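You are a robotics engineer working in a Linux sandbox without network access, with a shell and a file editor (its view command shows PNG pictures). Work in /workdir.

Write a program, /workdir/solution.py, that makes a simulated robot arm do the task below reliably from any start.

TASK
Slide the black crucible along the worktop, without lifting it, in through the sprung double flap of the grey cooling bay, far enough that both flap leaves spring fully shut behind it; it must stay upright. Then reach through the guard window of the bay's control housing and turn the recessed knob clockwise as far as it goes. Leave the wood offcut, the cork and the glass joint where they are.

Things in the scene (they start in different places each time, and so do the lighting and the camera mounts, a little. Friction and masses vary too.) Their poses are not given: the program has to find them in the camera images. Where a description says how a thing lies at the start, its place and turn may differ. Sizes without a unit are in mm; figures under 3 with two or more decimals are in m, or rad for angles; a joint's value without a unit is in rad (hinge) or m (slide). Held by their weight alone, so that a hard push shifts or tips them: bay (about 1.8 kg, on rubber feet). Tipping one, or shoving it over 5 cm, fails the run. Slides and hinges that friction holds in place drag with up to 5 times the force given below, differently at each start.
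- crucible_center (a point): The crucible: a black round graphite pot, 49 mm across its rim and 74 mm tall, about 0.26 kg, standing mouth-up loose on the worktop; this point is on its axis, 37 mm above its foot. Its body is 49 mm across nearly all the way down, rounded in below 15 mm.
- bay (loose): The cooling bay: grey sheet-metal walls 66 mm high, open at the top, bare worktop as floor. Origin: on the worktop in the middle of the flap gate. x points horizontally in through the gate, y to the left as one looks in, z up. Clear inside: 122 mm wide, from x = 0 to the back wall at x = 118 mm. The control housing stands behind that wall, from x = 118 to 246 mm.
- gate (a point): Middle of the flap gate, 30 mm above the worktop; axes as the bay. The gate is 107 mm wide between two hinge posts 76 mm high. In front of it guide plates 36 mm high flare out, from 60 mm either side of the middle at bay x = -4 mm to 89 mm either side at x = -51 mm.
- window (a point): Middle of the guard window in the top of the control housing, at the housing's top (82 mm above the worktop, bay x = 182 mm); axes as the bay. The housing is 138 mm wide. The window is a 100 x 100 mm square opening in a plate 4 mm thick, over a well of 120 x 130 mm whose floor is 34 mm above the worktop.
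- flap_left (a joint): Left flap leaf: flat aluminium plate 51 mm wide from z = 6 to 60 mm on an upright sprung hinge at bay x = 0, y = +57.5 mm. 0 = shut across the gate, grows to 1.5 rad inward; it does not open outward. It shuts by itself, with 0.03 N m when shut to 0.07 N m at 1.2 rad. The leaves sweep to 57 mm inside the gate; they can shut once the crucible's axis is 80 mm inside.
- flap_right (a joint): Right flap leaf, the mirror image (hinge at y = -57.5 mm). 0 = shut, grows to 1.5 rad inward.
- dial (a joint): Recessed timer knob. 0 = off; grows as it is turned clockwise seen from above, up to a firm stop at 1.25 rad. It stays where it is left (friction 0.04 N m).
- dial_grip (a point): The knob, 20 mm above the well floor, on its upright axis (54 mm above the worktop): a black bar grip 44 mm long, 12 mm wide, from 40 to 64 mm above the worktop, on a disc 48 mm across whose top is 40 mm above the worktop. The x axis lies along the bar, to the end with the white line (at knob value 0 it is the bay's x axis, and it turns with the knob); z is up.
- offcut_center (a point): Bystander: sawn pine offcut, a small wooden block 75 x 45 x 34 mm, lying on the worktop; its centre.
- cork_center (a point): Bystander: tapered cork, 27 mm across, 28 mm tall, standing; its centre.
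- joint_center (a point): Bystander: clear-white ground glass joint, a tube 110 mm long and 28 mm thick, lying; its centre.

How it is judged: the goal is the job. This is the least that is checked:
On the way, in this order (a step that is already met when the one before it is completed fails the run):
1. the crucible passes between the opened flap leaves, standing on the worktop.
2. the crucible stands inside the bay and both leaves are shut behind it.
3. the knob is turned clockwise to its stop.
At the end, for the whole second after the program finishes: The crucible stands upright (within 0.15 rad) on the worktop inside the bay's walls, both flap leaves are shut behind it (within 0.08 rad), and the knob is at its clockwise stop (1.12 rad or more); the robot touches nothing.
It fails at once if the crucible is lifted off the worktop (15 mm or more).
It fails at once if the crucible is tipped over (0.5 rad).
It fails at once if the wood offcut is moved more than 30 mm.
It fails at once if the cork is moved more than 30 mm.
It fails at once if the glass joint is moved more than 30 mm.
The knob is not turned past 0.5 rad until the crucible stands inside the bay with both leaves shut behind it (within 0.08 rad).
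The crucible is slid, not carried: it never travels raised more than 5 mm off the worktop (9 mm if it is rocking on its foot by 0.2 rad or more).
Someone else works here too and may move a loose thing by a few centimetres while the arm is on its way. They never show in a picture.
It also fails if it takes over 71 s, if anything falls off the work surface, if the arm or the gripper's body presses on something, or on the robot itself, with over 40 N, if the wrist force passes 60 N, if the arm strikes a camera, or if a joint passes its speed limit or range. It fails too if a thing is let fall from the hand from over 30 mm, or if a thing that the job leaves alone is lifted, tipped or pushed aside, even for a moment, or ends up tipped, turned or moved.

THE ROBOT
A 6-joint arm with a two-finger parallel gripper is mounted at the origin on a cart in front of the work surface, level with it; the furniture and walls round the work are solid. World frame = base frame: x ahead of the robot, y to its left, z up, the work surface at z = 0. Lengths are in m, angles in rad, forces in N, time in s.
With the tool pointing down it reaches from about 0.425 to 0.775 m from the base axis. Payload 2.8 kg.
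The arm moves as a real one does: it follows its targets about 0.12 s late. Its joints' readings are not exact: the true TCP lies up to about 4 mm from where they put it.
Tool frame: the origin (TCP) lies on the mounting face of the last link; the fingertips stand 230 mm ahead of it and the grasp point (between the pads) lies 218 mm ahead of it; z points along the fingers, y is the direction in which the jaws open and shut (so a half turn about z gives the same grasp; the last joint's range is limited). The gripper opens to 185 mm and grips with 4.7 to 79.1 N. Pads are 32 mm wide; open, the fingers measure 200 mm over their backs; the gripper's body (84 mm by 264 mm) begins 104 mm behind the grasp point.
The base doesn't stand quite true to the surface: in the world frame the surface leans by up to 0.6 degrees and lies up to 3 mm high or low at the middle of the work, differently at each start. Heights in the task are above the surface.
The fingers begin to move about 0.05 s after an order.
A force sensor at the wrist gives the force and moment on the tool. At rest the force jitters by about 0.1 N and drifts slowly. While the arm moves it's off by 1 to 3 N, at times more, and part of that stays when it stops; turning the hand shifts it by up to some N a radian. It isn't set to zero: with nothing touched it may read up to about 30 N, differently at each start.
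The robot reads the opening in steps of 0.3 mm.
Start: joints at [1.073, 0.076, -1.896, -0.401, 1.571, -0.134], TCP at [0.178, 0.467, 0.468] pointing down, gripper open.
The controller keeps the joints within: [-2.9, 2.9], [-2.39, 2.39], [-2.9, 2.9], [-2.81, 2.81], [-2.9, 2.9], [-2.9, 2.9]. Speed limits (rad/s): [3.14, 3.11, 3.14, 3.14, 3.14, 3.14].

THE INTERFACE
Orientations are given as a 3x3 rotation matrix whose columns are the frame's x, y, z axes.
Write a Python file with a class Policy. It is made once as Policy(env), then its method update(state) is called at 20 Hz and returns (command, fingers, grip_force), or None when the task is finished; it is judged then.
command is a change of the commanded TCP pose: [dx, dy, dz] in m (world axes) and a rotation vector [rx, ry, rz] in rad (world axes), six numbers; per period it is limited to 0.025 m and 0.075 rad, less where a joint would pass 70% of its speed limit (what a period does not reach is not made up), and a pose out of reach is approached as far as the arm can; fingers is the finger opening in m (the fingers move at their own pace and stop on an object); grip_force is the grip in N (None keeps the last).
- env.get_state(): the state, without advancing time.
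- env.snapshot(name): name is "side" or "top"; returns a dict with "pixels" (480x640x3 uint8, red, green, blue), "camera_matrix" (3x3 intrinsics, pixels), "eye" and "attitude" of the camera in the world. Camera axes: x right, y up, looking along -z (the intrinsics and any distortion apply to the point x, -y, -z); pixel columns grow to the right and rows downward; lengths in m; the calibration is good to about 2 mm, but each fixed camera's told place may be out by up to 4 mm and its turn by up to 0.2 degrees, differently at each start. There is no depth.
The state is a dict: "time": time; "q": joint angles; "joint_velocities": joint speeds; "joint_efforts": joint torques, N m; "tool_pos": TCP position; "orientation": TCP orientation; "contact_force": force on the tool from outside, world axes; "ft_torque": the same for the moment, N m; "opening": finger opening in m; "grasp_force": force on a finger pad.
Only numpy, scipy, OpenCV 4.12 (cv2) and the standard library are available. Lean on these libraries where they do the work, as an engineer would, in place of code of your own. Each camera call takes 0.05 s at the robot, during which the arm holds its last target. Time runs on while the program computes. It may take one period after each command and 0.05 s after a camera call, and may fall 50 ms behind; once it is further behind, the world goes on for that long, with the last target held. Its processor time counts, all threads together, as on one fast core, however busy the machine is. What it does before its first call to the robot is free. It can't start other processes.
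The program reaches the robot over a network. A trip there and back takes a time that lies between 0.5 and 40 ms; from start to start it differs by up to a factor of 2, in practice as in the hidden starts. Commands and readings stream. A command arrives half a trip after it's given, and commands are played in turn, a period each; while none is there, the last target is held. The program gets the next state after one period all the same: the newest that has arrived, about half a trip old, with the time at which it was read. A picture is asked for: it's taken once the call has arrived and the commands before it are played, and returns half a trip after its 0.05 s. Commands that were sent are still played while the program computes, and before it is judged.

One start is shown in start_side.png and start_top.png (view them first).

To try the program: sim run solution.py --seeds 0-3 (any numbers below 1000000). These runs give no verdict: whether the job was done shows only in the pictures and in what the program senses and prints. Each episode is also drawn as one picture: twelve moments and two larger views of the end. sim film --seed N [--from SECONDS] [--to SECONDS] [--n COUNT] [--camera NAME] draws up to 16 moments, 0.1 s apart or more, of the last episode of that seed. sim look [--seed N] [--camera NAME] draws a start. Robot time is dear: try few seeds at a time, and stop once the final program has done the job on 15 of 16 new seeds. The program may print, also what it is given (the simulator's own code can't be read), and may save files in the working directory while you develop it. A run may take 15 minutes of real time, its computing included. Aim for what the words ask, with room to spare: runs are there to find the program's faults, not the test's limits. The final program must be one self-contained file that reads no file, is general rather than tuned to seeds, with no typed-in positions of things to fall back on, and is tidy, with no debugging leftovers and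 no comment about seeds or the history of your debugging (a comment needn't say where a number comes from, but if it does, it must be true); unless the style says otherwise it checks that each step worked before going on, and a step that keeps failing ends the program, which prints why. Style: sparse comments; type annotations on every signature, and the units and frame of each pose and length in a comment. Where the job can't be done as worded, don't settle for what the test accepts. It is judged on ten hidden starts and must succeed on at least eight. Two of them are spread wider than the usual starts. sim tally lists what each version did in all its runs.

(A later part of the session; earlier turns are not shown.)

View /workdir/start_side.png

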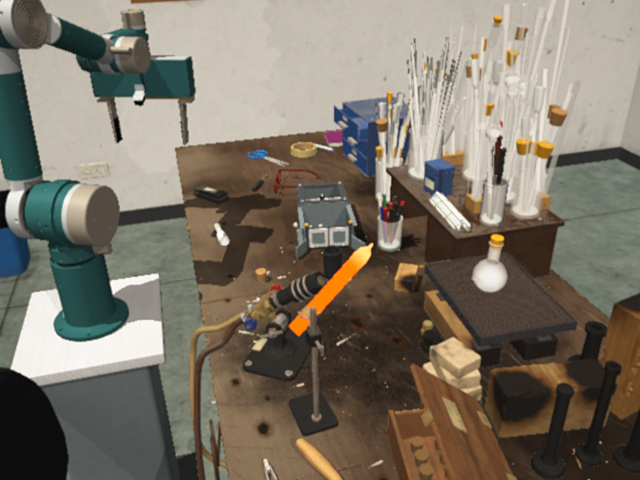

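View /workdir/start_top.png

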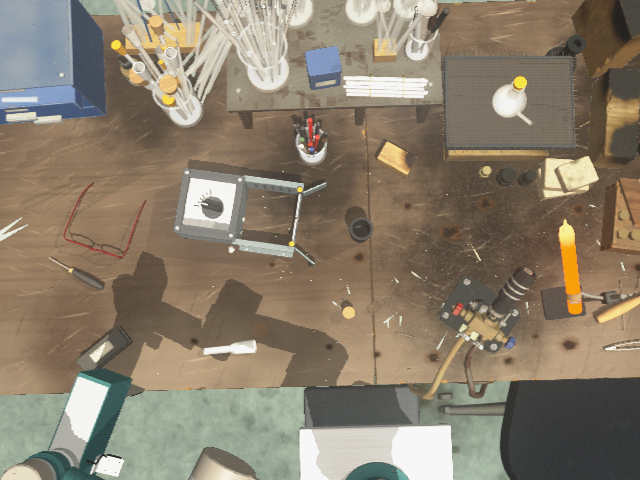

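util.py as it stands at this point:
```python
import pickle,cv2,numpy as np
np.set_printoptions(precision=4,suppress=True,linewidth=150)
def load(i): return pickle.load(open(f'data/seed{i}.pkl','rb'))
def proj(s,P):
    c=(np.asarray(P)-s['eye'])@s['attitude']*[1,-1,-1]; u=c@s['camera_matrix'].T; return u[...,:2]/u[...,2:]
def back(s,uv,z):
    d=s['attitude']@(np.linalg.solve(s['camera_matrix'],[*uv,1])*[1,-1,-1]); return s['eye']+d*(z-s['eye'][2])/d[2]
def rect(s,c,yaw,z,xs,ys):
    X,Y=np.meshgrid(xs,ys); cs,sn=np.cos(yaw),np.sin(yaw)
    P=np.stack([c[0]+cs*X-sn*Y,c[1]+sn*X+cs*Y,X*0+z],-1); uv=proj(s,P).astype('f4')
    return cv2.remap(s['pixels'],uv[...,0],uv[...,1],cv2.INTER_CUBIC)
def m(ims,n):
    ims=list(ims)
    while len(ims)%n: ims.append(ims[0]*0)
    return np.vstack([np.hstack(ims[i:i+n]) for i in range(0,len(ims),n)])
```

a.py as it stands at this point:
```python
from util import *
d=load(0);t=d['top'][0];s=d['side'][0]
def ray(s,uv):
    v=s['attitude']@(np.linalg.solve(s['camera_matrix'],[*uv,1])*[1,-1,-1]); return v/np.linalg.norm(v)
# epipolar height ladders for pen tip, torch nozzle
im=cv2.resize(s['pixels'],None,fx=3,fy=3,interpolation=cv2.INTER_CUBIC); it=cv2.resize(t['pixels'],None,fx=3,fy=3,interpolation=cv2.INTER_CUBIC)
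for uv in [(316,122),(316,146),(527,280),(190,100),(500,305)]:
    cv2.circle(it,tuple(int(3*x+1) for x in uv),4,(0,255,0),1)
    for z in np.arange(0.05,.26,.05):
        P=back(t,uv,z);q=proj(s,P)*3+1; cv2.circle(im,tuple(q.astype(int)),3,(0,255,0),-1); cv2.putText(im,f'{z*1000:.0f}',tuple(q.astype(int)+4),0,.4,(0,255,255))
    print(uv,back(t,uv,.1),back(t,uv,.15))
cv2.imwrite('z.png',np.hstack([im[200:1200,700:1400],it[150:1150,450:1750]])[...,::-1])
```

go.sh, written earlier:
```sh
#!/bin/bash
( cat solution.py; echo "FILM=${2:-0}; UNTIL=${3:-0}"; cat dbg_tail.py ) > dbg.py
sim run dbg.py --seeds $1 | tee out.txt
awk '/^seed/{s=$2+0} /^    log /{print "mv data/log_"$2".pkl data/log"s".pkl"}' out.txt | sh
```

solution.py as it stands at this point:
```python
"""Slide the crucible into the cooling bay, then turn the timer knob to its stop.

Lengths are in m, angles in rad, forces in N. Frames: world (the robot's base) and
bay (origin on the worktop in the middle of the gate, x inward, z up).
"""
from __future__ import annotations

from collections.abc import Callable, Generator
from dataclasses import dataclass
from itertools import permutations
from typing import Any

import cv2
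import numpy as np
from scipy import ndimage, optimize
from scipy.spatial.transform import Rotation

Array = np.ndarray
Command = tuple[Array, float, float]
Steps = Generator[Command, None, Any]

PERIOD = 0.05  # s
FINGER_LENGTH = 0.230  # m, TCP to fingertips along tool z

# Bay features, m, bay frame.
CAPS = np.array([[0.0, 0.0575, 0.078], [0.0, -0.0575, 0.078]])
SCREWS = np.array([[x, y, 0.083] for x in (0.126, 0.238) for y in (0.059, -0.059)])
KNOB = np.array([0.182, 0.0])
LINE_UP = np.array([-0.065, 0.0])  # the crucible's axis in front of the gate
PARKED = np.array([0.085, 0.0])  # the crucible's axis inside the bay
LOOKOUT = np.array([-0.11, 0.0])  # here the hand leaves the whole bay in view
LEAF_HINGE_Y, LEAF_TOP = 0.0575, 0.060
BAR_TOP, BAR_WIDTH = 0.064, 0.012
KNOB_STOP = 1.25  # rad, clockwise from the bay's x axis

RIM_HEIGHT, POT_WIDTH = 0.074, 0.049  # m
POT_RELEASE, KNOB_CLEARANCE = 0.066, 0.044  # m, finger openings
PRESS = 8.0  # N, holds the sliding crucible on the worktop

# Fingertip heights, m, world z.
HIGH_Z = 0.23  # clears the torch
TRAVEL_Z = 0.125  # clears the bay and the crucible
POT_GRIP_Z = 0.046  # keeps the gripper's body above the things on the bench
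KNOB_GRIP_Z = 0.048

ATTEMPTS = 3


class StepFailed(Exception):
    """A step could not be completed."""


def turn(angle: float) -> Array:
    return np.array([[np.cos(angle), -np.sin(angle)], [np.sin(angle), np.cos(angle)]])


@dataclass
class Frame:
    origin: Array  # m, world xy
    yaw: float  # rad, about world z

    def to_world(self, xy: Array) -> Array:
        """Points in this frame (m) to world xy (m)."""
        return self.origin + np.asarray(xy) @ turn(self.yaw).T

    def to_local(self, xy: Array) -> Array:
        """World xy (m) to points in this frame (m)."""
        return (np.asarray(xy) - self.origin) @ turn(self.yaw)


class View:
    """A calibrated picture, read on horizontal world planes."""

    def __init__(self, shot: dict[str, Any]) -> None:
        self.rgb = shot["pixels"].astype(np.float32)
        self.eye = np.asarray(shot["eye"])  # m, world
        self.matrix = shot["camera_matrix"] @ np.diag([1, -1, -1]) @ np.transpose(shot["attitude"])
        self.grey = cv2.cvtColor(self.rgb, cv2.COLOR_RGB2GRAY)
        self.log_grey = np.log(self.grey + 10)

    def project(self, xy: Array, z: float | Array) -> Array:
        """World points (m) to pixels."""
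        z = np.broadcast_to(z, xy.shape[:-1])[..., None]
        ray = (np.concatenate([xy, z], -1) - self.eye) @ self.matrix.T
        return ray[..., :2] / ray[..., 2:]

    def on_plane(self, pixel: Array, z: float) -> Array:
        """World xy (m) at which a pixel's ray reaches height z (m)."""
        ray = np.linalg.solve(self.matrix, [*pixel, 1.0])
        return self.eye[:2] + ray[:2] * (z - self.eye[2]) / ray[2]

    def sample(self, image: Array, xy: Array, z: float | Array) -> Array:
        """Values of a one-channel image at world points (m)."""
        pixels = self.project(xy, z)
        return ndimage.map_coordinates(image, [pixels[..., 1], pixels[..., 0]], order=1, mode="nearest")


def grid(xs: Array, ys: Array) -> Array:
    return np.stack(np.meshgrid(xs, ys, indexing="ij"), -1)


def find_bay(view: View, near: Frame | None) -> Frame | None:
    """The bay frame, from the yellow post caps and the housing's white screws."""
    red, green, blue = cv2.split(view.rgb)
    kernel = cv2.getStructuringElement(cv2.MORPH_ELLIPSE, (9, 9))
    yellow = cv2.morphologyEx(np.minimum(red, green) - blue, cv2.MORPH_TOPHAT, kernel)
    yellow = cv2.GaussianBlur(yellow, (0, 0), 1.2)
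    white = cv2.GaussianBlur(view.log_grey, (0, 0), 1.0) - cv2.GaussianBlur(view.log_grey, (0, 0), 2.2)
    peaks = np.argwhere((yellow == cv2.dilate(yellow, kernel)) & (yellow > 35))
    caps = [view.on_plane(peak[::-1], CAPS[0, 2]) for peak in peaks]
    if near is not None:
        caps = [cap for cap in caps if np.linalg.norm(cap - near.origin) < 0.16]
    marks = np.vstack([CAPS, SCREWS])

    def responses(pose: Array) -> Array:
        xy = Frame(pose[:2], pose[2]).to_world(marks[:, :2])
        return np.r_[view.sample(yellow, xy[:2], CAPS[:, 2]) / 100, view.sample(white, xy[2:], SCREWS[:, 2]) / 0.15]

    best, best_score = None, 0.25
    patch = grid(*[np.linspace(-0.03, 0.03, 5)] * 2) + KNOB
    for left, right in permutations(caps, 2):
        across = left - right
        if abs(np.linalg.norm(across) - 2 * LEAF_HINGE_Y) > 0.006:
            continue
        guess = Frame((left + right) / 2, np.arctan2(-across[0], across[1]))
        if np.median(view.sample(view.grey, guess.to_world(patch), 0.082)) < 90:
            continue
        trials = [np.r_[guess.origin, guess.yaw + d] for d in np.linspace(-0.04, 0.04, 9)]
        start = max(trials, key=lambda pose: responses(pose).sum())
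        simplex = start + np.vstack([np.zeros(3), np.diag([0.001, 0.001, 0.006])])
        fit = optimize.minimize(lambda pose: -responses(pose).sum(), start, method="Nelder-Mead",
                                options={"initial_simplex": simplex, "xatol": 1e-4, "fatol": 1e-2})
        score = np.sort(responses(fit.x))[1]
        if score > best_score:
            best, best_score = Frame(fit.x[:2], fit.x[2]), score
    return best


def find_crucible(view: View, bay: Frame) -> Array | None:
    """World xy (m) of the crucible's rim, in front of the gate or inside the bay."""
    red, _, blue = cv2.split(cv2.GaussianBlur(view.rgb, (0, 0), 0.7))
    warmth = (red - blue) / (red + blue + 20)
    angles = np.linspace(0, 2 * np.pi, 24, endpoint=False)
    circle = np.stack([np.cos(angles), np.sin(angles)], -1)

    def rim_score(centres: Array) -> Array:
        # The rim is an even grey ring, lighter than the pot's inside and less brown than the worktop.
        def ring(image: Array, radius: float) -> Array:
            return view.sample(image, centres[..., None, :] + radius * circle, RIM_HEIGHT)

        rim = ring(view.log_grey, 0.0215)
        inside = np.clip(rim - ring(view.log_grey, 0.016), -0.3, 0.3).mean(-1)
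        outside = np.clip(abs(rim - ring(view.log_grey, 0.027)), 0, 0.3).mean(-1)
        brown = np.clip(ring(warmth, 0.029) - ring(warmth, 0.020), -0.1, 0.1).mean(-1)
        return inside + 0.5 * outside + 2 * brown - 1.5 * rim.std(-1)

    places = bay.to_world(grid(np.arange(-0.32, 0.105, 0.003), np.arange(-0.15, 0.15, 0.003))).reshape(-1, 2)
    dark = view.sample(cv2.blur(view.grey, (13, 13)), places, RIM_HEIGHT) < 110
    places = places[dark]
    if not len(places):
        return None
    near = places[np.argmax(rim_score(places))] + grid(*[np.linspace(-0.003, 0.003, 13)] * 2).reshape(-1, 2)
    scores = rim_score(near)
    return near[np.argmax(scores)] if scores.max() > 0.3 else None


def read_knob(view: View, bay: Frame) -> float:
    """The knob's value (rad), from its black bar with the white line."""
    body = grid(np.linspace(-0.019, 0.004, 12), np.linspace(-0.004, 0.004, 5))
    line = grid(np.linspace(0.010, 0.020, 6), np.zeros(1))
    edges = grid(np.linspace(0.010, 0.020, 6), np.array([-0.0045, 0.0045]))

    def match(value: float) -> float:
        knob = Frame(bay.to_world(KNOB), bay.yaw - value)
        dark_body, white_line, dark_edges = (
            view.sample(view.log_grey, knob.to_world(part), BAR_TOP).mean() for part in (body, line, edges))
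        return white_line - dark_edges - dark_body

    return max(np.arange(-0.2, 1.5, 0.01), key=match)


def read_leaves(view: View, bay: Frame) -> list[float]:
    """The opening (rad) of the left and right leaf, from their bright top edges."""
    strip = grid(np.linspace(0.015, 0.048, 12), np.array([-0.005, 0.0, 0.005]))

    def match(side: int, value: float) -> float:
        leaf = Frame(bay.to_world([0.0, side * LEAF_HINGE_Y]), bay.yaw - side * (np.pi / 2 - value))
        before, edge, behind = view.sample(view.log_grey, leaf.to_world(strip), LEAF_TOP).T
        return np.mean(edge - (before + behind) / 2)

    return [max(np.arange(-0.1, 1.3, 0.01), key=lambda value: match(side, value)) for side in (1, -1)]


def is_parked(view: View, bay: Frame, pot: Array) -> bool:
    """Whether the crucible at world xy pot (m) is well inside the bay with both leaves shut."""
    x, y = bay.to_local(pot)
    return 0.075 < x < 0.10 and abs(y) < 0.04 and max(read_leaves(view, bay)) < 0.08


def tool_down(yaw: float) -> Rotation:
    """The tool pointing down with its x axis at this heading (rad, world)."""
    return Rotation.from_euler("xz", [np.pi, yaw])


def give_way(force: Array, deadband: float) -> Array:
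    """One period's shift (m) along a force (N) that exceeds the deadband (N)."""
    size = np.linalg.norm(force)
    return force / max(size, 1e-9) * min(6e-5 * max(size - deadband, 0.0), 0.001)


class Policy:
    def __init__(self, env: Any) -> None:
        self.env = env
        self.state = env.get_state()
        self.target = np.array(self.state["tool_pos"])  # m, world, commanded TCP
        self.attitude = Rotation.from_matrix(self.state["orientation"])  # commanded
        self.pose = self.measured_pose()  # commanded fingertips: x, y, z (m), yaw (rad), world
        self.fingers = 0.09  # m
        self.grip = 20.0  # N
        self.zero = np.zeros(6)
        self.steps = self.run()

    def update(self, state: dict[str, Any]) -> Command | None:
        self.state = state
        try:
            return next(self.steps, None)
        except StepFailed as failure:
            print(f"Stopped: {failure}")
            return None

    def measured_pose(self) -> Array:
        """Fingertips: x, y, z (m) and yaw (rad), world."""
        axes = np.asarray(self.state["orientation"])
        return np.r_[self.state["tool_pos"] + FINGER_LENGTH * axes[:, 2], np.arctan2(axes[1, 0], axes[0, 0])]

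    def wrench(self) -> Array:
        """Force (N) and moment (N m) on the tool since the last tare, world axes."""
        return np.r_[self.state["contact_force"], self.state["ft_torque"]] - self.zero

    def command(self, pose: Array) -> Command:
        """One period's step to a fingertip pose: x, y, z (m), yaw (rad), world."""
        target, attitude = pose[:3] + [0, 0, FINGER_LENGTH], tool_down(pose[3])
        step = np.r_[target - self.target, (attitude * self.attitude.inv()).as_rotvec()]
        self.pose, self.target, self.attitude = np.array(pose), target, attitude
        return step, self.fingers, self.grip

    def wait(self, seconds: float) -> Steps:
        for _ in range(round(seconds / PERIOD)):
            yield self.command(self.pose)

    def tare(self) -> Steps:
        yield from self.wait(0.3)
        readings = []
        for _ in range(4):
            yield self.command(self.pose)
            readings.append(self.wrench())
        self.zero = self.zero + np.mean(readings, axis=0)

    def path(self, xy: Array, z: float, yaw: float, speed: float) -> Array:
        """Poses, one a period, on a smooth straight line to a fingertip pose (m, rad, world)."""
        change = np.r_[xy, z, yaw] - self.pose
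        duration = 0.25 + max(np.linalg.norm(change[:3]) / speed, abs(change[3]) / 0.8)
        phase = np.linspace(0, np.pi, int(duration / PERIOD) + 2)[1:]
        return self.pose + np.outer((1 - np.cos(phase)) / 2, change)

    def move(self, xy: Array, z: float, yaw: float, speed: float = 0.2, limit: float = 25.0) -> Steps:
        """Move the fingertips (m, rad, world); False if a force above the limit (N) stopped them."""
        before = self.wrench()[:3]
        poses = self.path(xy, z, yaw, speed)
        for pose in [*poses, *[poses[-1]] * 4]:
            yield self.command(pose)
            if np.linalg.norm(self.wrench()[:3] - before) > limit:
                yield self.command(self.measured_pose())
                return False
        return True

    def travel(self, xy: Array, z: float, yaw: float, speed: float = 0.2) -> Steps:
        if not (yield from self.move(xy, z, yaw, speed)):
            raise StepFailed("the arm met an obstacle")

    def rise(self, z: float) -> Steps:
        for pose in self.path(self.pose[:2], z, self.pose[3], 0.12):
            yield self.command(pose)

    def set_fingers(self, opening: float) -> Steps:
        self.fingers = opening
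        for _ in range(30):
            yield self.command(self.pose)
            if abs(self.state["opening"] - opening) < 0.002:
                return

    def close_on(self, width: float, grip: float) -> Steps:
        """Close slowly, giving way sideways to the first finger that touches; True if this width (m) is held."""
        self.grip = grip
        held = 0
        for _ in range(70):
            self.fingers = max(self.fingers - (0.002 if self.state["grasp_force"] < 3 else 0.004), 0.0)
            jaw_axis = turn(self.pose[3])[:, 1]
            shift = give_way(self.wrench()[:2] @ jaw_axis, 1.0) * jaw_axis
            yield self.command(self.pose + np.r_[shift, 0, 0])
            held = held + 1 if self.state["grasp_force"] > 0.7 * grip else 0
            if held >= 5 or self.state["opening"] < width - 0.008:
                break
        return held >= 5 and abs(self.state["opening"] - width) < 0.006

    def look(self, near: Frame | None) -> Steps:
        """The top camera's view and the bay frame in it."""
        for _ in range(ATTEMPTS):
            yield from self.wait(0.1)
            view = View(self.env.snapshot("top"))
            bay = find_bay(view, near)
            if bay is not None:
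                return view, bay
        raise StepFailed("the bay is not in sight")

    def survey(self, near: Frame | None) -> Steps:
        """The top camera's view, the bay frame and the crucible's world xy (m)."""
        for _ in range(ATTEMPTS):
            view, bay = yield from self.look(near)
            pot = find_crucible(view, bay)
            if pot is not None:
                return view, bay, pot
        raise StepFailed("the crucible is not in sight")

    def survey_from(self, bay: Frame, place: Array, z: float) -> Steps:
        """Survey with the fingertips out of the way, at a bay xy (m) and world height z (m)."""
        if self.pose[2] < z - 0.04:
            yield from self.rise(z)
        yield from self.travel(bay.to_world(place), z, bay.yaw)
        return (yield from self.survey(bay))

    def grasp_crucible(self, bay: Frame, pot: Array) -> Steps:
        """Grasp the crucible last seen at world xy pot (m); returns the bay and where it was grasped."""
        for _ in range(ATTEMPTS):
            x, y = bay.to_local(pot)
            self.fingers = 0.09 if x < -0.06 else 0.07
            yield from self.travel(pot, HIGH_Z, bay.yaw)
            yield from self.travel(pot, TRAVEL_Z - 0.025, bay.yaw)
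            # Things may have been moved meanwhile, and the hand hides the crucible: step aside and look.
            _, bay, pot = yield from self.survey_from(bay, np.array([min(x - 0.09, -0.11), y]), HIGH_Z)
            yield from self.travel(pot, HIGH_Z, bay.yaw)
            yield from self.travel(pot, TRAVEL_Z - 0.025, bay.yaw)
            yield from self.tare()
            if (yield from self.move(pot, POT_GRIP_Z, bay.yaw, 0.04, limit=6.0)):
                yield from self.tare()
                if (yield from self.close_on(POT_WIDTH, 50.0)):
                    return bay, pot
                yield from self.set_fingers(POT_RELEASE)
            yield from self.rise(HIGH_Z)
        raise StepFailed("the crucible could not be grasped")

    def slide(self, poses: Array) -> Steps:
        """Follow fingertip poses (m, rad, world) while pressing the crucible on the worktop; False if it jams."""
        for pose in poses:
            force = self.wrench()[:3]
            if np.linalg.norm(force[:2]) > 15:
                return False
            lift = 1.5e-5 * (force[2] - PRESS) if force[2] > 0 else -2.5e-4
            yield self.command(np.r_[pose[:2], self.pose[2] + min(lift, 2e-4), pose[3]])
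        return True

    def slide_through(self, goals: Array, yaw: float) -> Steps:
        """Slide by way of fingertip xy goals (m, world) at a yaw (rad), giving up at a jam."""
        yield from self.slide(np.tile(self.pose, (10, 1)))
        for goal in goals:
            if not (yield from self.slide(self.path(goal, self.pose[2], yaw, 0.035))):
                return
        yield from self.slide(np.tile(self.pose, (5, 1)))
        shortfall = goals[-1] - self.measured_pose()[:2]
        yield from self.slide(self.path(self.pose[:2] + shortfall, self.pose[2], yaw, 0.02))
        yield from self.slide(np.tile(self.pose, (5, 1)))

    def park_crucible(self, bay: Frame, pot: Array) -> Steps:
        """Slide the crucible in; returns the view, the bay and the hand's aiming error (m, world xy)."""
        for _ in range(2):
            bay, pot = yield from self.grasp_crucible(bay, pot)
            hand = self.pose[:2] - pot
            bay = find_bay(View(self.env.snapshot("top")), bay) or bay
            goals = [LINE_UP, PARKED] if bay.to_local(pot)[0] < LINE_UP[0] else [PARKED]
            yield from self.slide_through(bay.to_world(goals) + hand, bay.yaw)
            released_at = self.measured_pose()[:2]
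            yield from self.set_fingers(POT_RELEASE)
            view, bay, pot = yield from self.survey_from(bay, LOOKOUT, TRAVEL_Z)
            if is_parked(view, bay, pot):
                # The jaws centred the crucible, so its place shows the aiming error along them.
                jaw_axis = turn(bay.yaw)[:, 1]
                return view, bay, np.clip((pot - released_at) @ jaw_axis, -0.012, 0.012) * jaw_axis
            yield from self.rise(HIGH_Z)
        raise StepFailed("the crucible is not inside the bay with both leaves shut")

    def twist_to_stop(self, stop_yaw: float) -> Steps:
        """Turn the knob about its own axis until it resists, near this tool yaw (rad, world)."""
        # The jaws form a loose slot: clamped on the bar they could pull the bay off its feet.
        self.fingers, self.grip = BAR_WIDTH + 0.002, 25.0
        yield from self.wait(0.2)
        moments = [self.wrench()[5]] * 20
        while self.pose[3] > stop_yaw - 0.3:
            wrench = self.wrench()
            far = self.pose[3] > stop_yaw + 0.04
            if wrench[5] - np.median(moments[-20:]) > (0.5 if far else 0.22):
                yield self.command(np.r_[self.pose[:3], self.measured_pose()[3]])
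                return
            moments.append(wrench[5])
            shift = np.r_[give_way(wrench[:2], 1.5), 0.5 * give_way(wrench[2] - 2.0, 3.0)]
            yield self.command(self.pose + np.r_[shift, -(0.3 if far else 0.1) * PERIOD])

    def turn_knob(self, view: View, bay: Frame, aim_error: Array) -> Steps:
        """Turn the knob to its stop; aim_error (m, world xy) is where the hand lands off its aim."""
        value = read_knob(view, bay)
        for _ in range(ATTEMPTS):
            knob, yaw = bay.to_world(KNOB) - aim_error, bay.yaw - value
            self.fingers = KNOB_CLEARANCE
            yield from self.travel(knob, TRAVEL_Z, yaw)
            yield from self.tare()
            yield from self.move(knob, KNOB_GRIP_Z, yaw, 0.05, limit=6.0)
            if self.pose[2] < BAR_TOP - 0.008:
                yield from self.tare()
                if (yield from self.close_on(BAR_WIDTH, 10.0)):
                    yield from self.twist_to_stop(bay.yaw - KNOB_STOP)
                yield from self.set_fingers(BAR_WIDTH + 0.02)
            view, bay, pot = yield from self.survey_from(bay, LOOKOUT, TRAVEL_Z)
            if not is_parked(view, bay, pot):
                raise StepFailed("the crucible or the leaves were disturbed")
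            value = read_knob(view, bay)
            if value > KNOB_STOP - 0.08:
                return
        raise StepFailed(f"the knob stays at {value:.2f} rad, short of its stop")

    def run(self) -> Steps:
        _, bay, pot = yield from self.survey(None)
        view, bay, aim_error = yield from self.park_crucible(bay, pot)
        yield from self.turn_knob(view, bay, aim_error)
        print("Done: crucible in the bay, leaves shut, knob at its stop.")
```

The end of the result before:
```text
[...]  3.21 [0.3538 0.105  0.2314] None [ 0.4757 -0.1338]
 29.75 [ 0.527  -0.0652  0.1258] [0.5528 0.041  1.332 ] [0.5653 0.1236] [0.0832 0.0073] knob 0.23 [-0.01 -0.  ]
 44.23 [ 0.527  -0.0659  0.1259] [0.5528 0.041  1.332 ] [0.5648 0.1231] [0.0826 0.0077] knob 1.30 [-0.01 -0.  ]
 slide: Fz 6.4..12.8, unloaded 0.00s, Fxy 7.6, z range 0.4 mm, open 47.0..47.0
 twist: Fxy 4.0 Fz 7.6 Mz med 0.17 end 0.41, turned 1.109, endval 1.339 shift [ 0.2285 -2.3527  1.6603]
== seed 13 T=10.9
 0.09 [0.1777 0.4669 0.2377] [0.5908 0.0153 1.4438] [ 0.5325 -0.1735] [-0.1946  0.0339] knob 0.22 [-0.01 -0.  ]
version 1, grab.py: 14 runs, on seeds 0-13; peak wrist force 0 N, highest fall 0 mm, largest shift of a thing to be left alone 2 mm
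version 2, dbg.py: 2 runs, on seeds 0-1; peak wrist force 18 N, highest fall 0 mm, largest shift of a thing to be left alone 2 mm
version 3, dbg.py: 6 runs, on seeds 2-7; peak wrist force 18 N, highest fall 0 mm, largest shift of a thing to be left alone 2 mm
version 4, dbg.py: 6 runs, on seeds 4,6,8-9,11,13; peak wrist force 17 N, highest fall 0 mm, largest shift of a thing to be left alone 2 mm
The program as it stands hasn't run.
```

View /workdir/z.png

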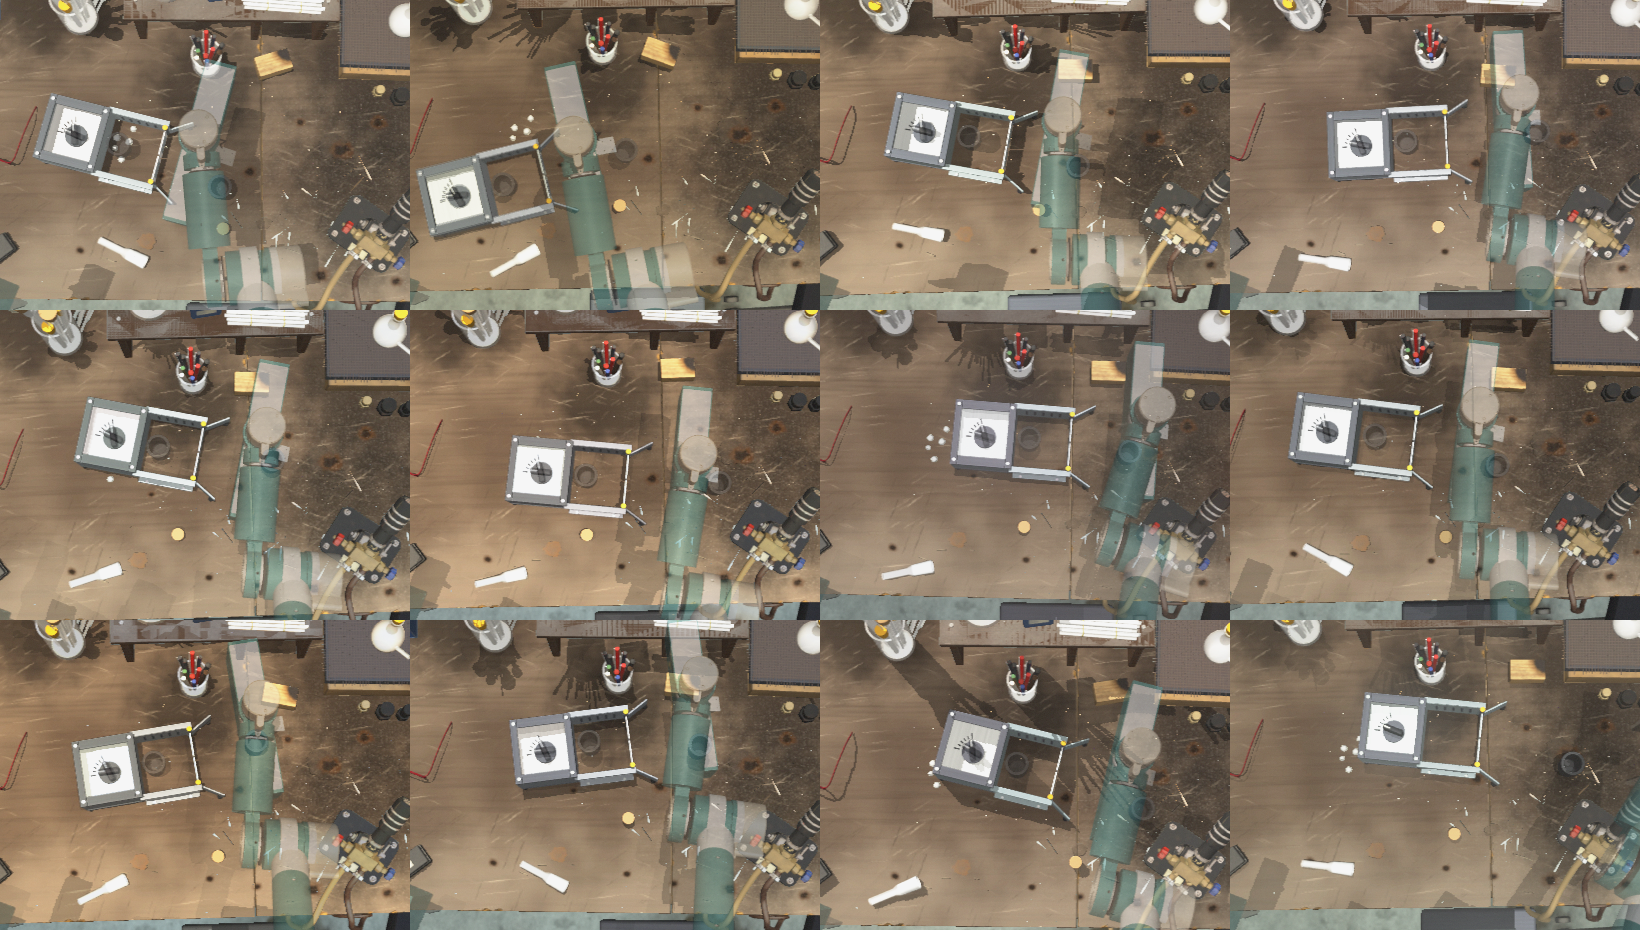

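```bash
cd /workdir; cat > a.py <<'E'
from util import *; import solution as S
log,shots=pickle.load(open('data/log13.pkl','rb')); t=[s for s in shots if s[1]=='top']
g=np.arange(-.07,.07,.0004)
A=[np.clip(rect(s[2],(.5325,-.1735),0,.074,g,-g)*2.2,0,255).astype('u1') for s in (t[0],t[6],t[-4],t[-1])]
cv2.imwrite('z.png',np.vstack([m(A,4),np.pad(np.hstack([t[-1][2]['pixels'],[s for s in shots if s[1]=='side'][-1][2]['pixels']]),((0,0),(0,A[0].shape[1]*4-1280),(0,0)))])[...,::-1])
E
python3 a.py
```

View /workdir/z.png

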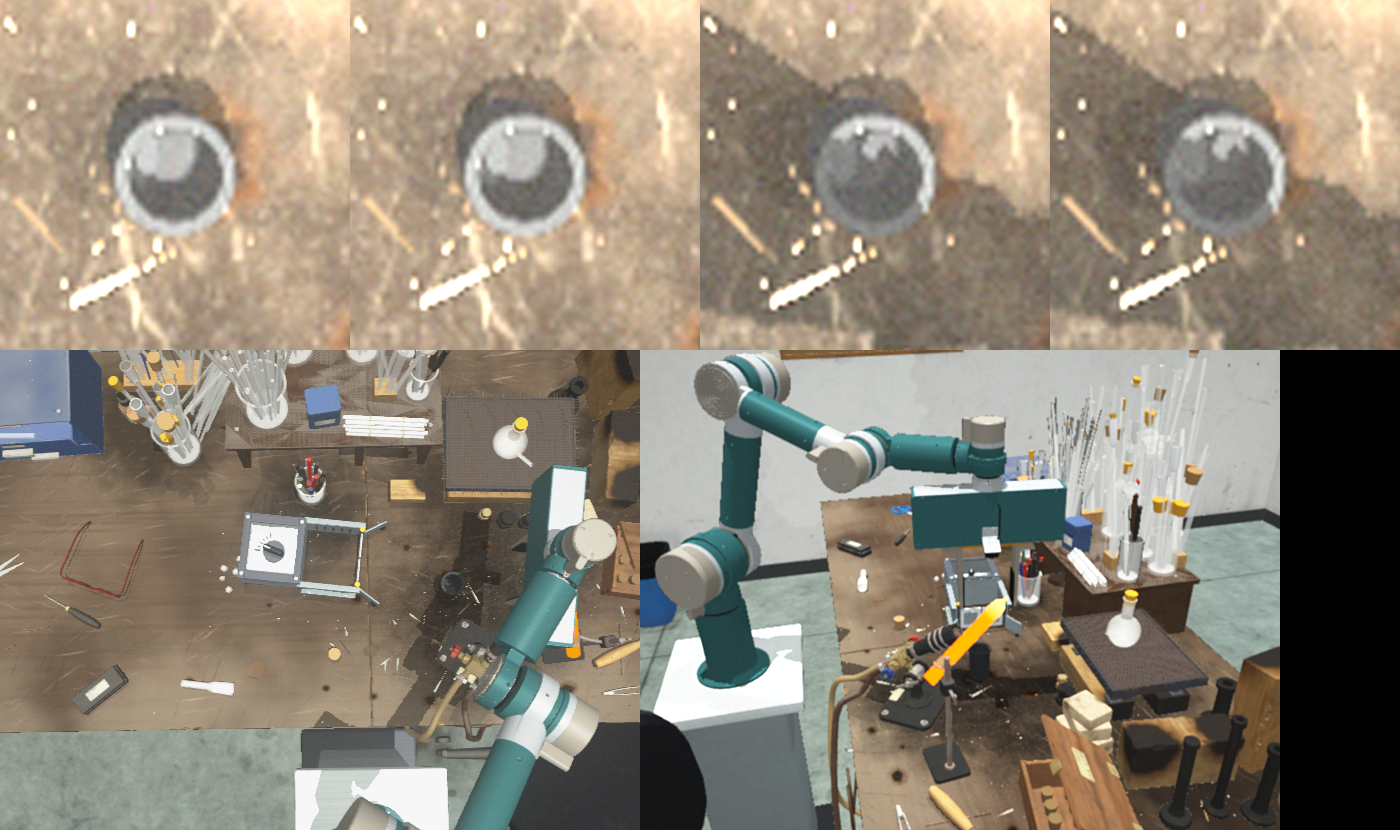

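```bash
cd /workdir; cat > ev.py <<'E'
from util import *; import solution as S, glob
rng=np.random.default_rng(0)
cases=[]
for f in sorted(glob.glob('data/log[0-9]*.pkl')):
    log,shots=pickle.load(open(f,'rb')); t=[s[2] for s in shots if s[1]=='top']
    for k in (0,-1):
        v=S.View(t[k]); b=S.find_bay(v,None); c=S.find_crucible(v,b)
        if c is None: c=np.array([.5325,-.1735])
        cases.append((f[8:-4]+'/%d'%k,t[k],b,c))
        if k==0 and not f.endswith('13.pkl') or k==0:
          for j in range(2):
            uv=proj(t[k],[*c,.074]); a=rng.uniform(0,6.28); Y,X=np.mgrid[:480,:640]
            d=(X-uv[0])*np.cos(a)+(Y-uv[1])*np.sin(a)+rng.uniform(-6,12); sh=np.clip(d+.5,0,1)[...,None]
            p=t[k]['pixels']*(1-.45*sh)+rng.normal(0,1.5,(480,640,3))*sh
            cases.append((f[8:-4]+'/s',dict(t[k],pixels=np.clip(p,0,255).astype('u1')),b,c))
ang=np.linspace(0,2*np.pi,32,endpoint=False); circ=np.stack([np.cos(ang),np.sin(ang)],-1)
def feats(v,C):
    r,_,bl=cv2.split(cv2.GaussianBlur(v.rgb,(0,0),.7)); w=(r-bl)/(r+bl+20)
    ring=lambda im,R: v.sample(im,C[...,None,:]+R*circ,.074)
    rim=ring(v.log_grey,.0215)
    ins=np.clip(rim-ring(v.log_grey,.016),-.2,.2).mean(-1)
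    out=np.clip(abs(rim-ring(v.log_grey,.027)),0,.2).mean(-1)
    wr=ring(w,.020)
    br=np.clip(ring(w,.029)-wr,-.06,.06).mean(-1)
    tv=np.minimum(abs(rim-np.roll(rim,2,-1)),.15).mean(-1)
    neut=np.clip(abs(ring(w,.011)-wr),0,.1).mean(-1)
    return np.stack([ins,out,br,tv,neut,rim.std(-1),wr.std(-1)],-1)
R=[]
for n,s,b,c in cases:
    v=S.View(s); P=b.to_world(S.grid(np.arange(-.32,.105,.002),np.arange(-.15,.15,.002))).reshape(-1,2)
    P=P[v.sample(cv2.blur(v.grey,(13,13)),P,.074)<110]
    R.append((n,feats(v,P),np.linalg.norm(P-c,axis=1)))
pickle.dump(R,open('data/ev.pkl','wb'))
E
python3 ev.py; cat > ev2.py <<'E'
from util import *
R=pickle.load(open('data/ev.pkl','rb'))
for w in ([1,.5,2,0,0,-1.5,0],[1,.5,2,-1.5,0,0,0],[1,.5,2,-1,-1,0,0],[1,.5,3,-1,-2,0,-2],[1,.3,2,-1,-2,0,-2],[1,.5,2,-1,-1,0,-2]):
    o=[]
    for n,F,d in R:
        s=F@w; o.append((s[d<.004].max(),s[d>.015].max(),d[np.argmax(s)]))
    o=np.array(o); print(w,'true',np.sort(o[:,0])[:4],np.median(o[:,0]).round(3),'false',np.sort(o[:,1])[-3:],'err',o[:,2].max().round(4),R[np.argmin(o[:,0])][0], (o[:,0]-o[:,1]).min())
E
python3 ev2.py
```

```text
[1, 0.5, 2, 0, 0, -1.5, 0] true [-0.0643 -0.0578 -0.0521 -0.0492] 0.244 false [0.1111 0.1111 0.1159] err 0.2238 8/s -0.13931392133235931
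[1, 0.5, 2, -1.5, 0, 0, 0] true [0.2216 0.2313 0.2413 0.2522] 0.295 false [0.1433 0.1439 0.1446] err 0.0018 0/-1 0.11351700499653816
[1, 0.5, 2, -1, -1, 0, 0] true [0.2297 0.2474 0.2536 0.257 ] 0.3 false [0.1289 0.1293 0.1351] err 0.0015 0/-1 0.12909022346138954
[1, 0.5, 3, -1, -2, 0, -2] true [0.2392 0.2514 0.2741 0.2765] 0.337 false [0.0741 0.078  0.0805] err 0.0021 0/-1 0.15865110885351896
[1, 0.3, 2, -1, -2, 0, -2] true [0.1749 0.1895 0.1963 0.1966] 0.253 false [0.049  0.0506 0.0569] err 0.002 8/s 0.1326255810447037
[1, 0.5, 2, -1, -1, 0, -2] true [0.2247 0.2317 0.2365 0.2424] 0.287 false [0.078  0.08   0.0825] err 0.002 0/-1 0.14217429980635643
```

```bash
cd /workdir; python3 - <<'E'
s=open('solution.py').read()
i=s.index("        rim = ring(view.log_grey, 0.0215)"); j=s.index("    places = bay.to_world(grid")
s=s[:i]+'''        # Each term is clipped so that a shadow's edge across the pot costs little.
        rim, rim_warmth = ring(view.log_grey, 0.0215), ring(warmth, 0.020)
        inside = np.clip(rim - ring(view.log_grey, 0.016), -0.2, 0.2)
        outside = np.minimum(abs(rim - ring(view.log_grey, 0.027)), 0.2)
        brown = np.clip(ring(warmth, 0.029) - rim_warmth, -0.06, 0.06)
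        rough = np.minimum(abs(rim - np.roll(rim, 2, -1)), 0.15)
        tinted = np.minimum(abs(ring(warmth, 0.011) - rim_warmth), 0.1)
        return (inside + 0.5 * outside + 3 * brown - rough - 2 * tinted).mean(-1) - 2 * rim_warmth.std(-1)

'''+s[j:]
s=s.replace("scores.max() > 0.3","scores.max() > 0.16").replace("2 * np.pi, 24,","2 * np.pi, 32,")
i=s.index("    def look(self"); j=s.index("    def grasp_crucible")
s=s[:i]+'''    def look(self, near: Frame | None) -> Steps:
        """The top camera's view, the bay frame and the crucible's world xy (m); None if either is not seen."""
        for _ in range(2):
            yield from self.wait(0.1)
            view = View(self.env.snapshot("top"))
            bay = find_bay(view, near)
            pot = find_crucible(view, bay) if bay else None
            if pot is not None:
                return view, bay, pot
        return None

    def survey(self, bay: Frame, place: Array, z: float) -> Steps:
        """Look with the fingertips at a bay xy (m) and world height z (m), or else from the start pose."""
        yield from self.rise(z)
        yield from self.travel(bay.to_world(place), z, bay.yaw)
        seen = yield from self.look(bay)
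        if seen is None:
            yield from self.rise(HIGH_Z)
            yield from self.travel(self.home[:2], HIGH_Z, self.home[3], 0.25)
            seen = yield from self.look(bay)
        if seen is None:
            raise StepFailed("the bay or the crucible is no longer in sight")
        return seen

'''+s[j:]
s=s.replace("survey_from(","survey(")
s=s.replace('''        _, bay, pot = yield from self.survey(None)
''','''        seen = yield from self.look(None)
        if seen is None:
            raise StepFailed("the bay or the crucible is not in sight")
        _, bay, pot = seen
''')
s=s.replace("        self.fingers = 0.09  # m\n","        self.home = self.pose.copy()\n        self.fingers = POT_CLEARANCE  # m\n")
s=s.replace('''        for pose in self.path(self.pose[:2], z, self.pose[3], 0.12):
            yield self.command(pose)''','''        """Lift the fingertips straight up to world height z (m), if they are below it."""
        if self.pose[2] < z - 0.001:
            for pose in self.path(self.pose[:2], z, self.pose[3], 0.12):
                yield self.command(pose)''')
s=s.replace("POT_RELEASE, KNOB_CLEARANCE = 0.066, 0.044  # m, finger openings","\n# Finger openings, m.\nPOT_CLEARANCE, POT_RELEASE, KNOB_CLEARANCE = 0.090, 0.066, 0.044\n")
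s=s.replace("self.fingers = 0.09 if x < -0.06 else 0.07","self.fingers = POT_CLEARANCE if x < LINE_UP[0] else POT_RELEASE")
s=s.replace("TRAVEL_Z - 0.025","HOVER_Z").replace("POT_GRIP_Z = ","HOVER_Z = 0.10\nPOT_GRIP_Z = ")
s=s.replace('''            if (yield from self.move(pot, POT_GRIP_Z, bay.yaw, 0.04, limit=6.0)):
''','''            if (yield from self.descend(POT_GRIP_Z)) < RIM_HEIGHT - 0.012:
''').replace('''            yield from self.tare()
            if (yield from self.descend''','''            if (yield from self.descend''').replace('''                yield from self.tare()
                if (yield from self.close_on''','''                if (yield from self.close_on''')
s=s.replace('''            yield from self.tare()
            yield from self.move(knob, KNOB_GRIP_Z, yaw, 0.05, limit=6.0)
            if self.pose[2] < BAR_TOP - 0.008:
''','''            stop_felt = False
            if (yield from self.descend(KNOB_GRIP_Z)) < BAR_TOP - 0.008:
''').replace("                    yield from self.twist_to_stop","                    stop_felt = yield from self.twist_to_stop")
s=s.replace("            if value > KNOB_STOP - 0.08:","            if stop_felt and value > KNOB_STOP - 0.1:")
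s=s.replace('f"the knob stays at {value:.2f} rad, short of its stop"','f"the knob could not be turned to its stop; it reads {value:.2f} rad"')
s=s.replace('''self.measured_pose()[3]])
                return
''','''self.measured_pose()[3]])
                return True
''').replace("(0.3 if far else 0.1) * PERIOD])\n","(0.3 if far else 0.1) * PERIOD])\n        return False\n")
s=s.replace("until it resists, near this tool yaw (rad, world).","to a stop near this tool yaw (rad, world); True if one was felt.")
s=s.replace("    def set_fingers",'''    def descend(self, z: float) -> Steps:
        """Lower the fingertips to world height z (m), backing off from any touch; returns the height reached."""
        yield from self.tare()
        if not (yield from self.move(self.pose[:2], z, self.pose[3], 0.04, limit=6.0)):
            yield from self.rise(self.pose[2] + 0.004)
        return self.pose[2]

    def set_fingers''')
s=s.replace("        self.grip = grip\n        held = 0","        yield from self.tare()\n        self.grip = grip\n        held = 0")
s=s.replace("force[:2]) > 15","force[:2]) > 20")
s=s.replace('''            self.fingers = KNOB_CLEARANCE
            yield from self.travel(knob, TRAVEL_Z, yaw)''','''            self.fingers = KNOB_CLEARANCE
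            yield from self.travel(knob, max(self.pose[2], TRAVEL_Z), yaw)
            yield from self.travel(knob, HOVER_Z, yaw)''').replace("max(self.pose[2], TRAVEL_Z)","self.pose[2]")
s=s.replace("from collections.abc import Callable, Generator","from collections.abc import Generator")
open('solution.py','w').write(s)
E
cat > a.py <<'E'
from util import *; import glob,re
src=open('solution.py').read().replace("        if score > best_score:","        SC.append((score,fit.x))\n        if score > best_score:")
import types,sys; S=types.ModuleType('S'); sys.modules['S']=S; S.SC=[]; exec(src,S.__dict__)
T=[];F=[];miss=0
for f in sorted(glob.glob('data/log[0-9]*.pkl')):
    log,shots=pickle.load(open(f,'rb')); b0=None
    for t,n,s in shots:
        if n!='top': continue
        S.SC.clear(); b=S.find_bay(S.View(s),None); b0=b0 or b
        for sc,x in S.SC: (T if np.linalg.norm(x[:2]-b0.origin)<.01 and abs(x[2]-b0.yaw)<.1 else F).append(sc)
print(np.sort(T)[:15],np.median(T),np.sort(F)[-15:])
E
python3 a.py
```

```text
[0.7557 1.0864 1.1237 1.1524 1.1544 1.1623 1.1633 1.1824 1.1895 1.1962 1.2178 1.2194 1.2195 1.221  1.2216] 1.3425697 [0.4031 0.4036 0.4057 0.4061 0.4087 0.4091 0.4095 0.4097 0.4118 0.4181 0.4224 0.4236 0.4454 0.469  0.4745]
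```

```bash
cd /workdir; sed -i 's/best_score = None, 0.25/best_score = None, 0.6/' solution.py; ./go.sh 13,100-106 | grep -v -E "drawn|printed|log"; python3 pl.py 13 100 101 102 103 104 105 106
```

```text
seed 13: ran (43.81 s, 0.53 s of it while the program computed)
  peaks (forces smoothed over 0.04 s; joint_speed as a share of its limit): {'wrist_N': 14.14, 'joint_speed': 0.46}
    Done: crucible in the bay, leaves shut, knob at its stop.
seed 100: ran (40.98 s, 0.3 s of it while the program computed)
  peaks (forces smoothed over 0.04 s; joint_speed as a share of its limit): {'wrist_N': 13.47, 'joint_speed': 0.49}
    Done: crucible in the bay, leaves shut, knob at its stop.
seed 101: ran (42.37 s, 0.45 s of it while the program computed)
  peaks (forces smoothed over 0.04 s; joint_speed as a share of its limit): {'wrist_N': 15.58, 'joint_speed': 0.45}
    Done: crucible in the bay, leaves shut, knob at its stop.
seed 102: ran (41.89 s, 0.56 s of it while the program computed)
  peaks (forces smoothed over 0.04 s; joint_speed as a share of its limit): {'wrist_N': 18.25, 'joint_speed': 0.47}
    Done: crucible in the bay, leaves shut, knob at its stop.
seed 103: ran (42.37 s, 0.43 s of it while the program computed)
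  peaks (forces smoothed over 0.04 s; joint_speed as a share of its limit): {'wrist_N': 14.53, 'joint_speed': 0.47}
    Done: crucible in the bay, leaves shut, knob at its stop.
seed 104: ran (43.13 s, 0.54 s of it while the program computed)
  peaks (forces smoothed over 0.04 s; joint_speed as a share of its limit): {'wrist_N': 14.35, 'joint_speed': 0.46}
    Done: crucible in the bay, leaves shut, knob at its stop.
seed 105: ran (42.29 s, 0.42 s of it while the program computed)
  peaks (forces smoothed over 0.04 s; joint_speed as a share of its limit): {'wrist_N': 17.58, 'joint_speed': 0.47}
    Done: crucible in the bay, leaves shut, knob at its stop.
seed 106: ran (41.41 s, 0.42 s of it while the program computed)
  peaks (forces smoothed over 0.04 s; joint_speed as a share of its limit): {'wrist_N': 18.16, 'joint_speed': 0.49}
    Done: crucible in the bay, leaves shut, knob at its stop.
8 run
== seed 13 T=42.3
 0.09 [0.1777 0.4669 0.2377] [0.5908 0.0153 1.4438] [ 0.5315 -0.1735] [-0.1947  0.0349] knob 0.22 [-0.01 -0.  ]
 27.49 [ 0.5768 -0.0931  0.1262] [0.5907 0.0152 1.4438] [0.6015 0.0986] [ 0.084  -0.0001] knob 0.23 [-0. -0.]
 42.32 [ 0.577 -0.094  0.126] [0.5908 0.0155 1.4504] [0.6015 0.0989] [ 0.0841 -0.0006] knob 1.24 [-0. -0.]
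 slide: Fz 6.5..13.5, unloaded 0.00s, Fxy 9.0, z range 0.4 mm, open 47.3..47.3
 twist: Fxy 7.7 Fz 12.5 Mz med -0.14 end -0.00, turned 1.095, endval 1.332 shift [ 3.0635 -3.6651 -1.2103]
== seed 100 T=39.5
 0.09 [0.1777 0.4669 0.2377] [0.4749 0.0505 1.3431] [ 0.4377 -0.0712] [-0.1269  0.0087] knob 0.18 [-0.02 -0.02]
 24.50 [ 0.4502 -0.0559  0.1258] [0.4749 0.0505 1.3431] [0.492  0.1311] [0.0823 0.0015] knob 0.18 [-0.02 -0.02]
 39.52 [ 0.4506 -0.0554  0.1259] [0.4744 0.0504 1.3389] [0.4918 0.1317] [0.0831 0.0018] knob 1.26 [-0.01 -0.01]
 slide: Fz 6.2..14.1, unloaded 0.00s, Fxy 7.7, z range 0.4 mm, open 46.7..46.7
 twist: Fxy 10.1 Fz 5.5 Mz med 0.13 end 0.38, turned 1.157, endval 1.333 shift [-1.4062  3.351  -0.2727]
== seed 101 T=40.9
 0.10 [0.1777 0.4669 0.2377] [0.598  0.2076 1.6182] [0.5719 0.0292] [-0.1769  0.0345] knob 0.29 [-0.   -0.01]
 26.20 [0.6027 0.0985 0.1258] [0.598  0.2076 1.6182] [0.5924 0.2905] [0.0831 0.0016] knob 0.29 [-0.   -0.01]
 40.88 [0.6034 0.0979 0.126 ] [0.5964 0.2072 1.6174] [0.5925 0.2906] [0.0835 0.0001] knob 1.27 [ 0.01 -0.  ]
 slide: Fz 5.9..15.7, unloaded 0.00s, Fxy 7.0, z range 0.8 mm, open 47.0..47.0
 twist: Fxy 7.5 Fz 7.4 Mz med 0.16 end 0.50, turned 1.053, endval 1.342 shift [ 1.9945 -2.1    -0.1728]
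== seed 102 T=40.4
 0.09 [0.1777 0.4669 0.2377] [0.5606 0.0226 1.4653] [ 0.5479 -0.1259] [-0.149 -0.003] knob 0.28 [-0.01 -0.  ]
 25.75 [ 0.5485 -0.0862  0.1261] [0.5606 0.0226 1.4655] [0.5725 0.1068] [ 0.085 -0.003] knob 0.28 [-0.01 -0.  ]
 40.40 [ 0.5495 -0.087   0.1265] [0.5607 0.0226 1.466 ] [0.573  0.1068] [ 0.0851 -0.0035] knob 1.25 [-0.01 -0.  ]
 slide: Fz -3.1..17.4, unloaded 0.40s, Fxy 6.0, z range 1.6 mm, open 47.3..47.3
 twist: Fxy 4.7 Fz 6.5 Mz med 0.21 end 0.42, turned 1.056, endval 1.337 shift [ 2.4389 -4.4529 -0.5227]
== seed 103 T=40.9
 0.09 [0.1777 0.4669 0.2377] [0.5254 0.0181 1.7528] [ 0.5796 -0.1083] [-0.1341 -0.0305] knob 0.16 [0.03 0.02]
 25.53 [ 0.5439 -0.0895  0.126 ] [0.5246 0.0179 1.7495] [0.5101 0.0991] [ 0.0825 -0.0001] knob 0.16 [0.04 0.03]
 40.88 [ 0.544  -0.0903  0.1263] [0.5238 0.0179 1.7491] [0.5108 0.0991] [ 0.0822 -0.0016] knob 1.26 [0.03 0.03]
 slide: Fz 5.7..14.4, unloaded 0.00s, Fxy 7.6, z range 0.2 mm, open 46.7..46.7
 twist: Fxy 5.7 Fz 7.9 Mz med 0.26 end 0.52, turned 1.201, endval 1.361 shift [ 9.0605 -5.8585 -0.2087]
== seed 104 T=41.6
 0.09 [0.1777 0.4669 0.2377] [0.5722 0.0393 1.3844] [ 0.5201 -0.1248] [-0.171   0.0208] knob 0.15 [-0.    0.01]
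 26.46 [ 0.552  -0.0681  0.1258] [0.5722 0.0393 1.3845] [0.5815 0.1215] [0.0825 0.0061] knob 0.15 [-0.    0.01]
 41.62 [ 0.5523 -0.0674  0.1259] [0.5722 0.0393 1.3845] [0.5815 0.1215] [0.0825 0.0061] knob 1.21 [-0.    0.01]
 slide: Fz 6.4..15.6, unloaded 0.00s, Fxy 7.9, z range 1.0 mm, open 47.0..47.0
 twist: Fxy 5.5 Fz 4.3 Mz med 0.14 end 0.46, turned 1.188, endval 1.338 shift [ 1.5124  0.105  -0.8296]
== seed 105 T=40.8
 0.09 [0.1777 0.4669 0.2377] [0.5023 0.191  1.5727] [0.5246 0.0195] [-0.1715 -0.022 ] knob 0.19 [-0.03 -0.04]
 25.78 [0.5025 0.0814 0.1258] [0.5023 0.191  1.5727] [0.5056 0.276 ] [ 0.085  -0.0035] knob 0.19 [-0.03 -0.04]
 40.82 [0.5028 0.0812 0.1259] [0.5008 0.1909 1.575 ] [0.5054 0.2759] [ 0.085 -0.005] knob 1.30 [-0.02 -0.04]
 slide: Fz -3.3..17.3, unloaded 0.35s, Fxy 8.5, z range 0.5 mm, open 47.0..47.0
 twist: Fxy 6.5 Fz 7.9 Mz med 0.21 end 0.51, turned 1.157, endval 1.349 shift [ 6.2107 -7.7102  0.4937]
== seed 106 T=39.9
 0.09 [0.1777 0.4669 0.2377] [0.4629 0.1266 1.5511] [ 0.4873 -0.0014] [-0.1275 -0.027 ] knob 0.07 [-0.02 -0.02]
 24.52 [0.4602 0.0171 0.1257] [0.4629 0.1266 1.5513] [0.4616 0.2107] [0.084 0.003] knob 0.07 [-0.02 -0.02]
 39.92 [0.461  0.0178 0.1259] [0.4611 0.126  1.5519] [0.4617 0.2105] [0.0845 0.001 ] knob 1.27 [-0.01 -0.01]
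 slide: Fz -3.5..18.2, unloaded 0.35s, Fxy 8.4, z range 1.3 mm, open 47.0..47.0
 twist: Fxy 9.6 Fz 11.6 Mz med 0.21 end 0.47, turned 1.266, endval 1.338 shift [ 1.2052  0.7604 -1.5135]
```

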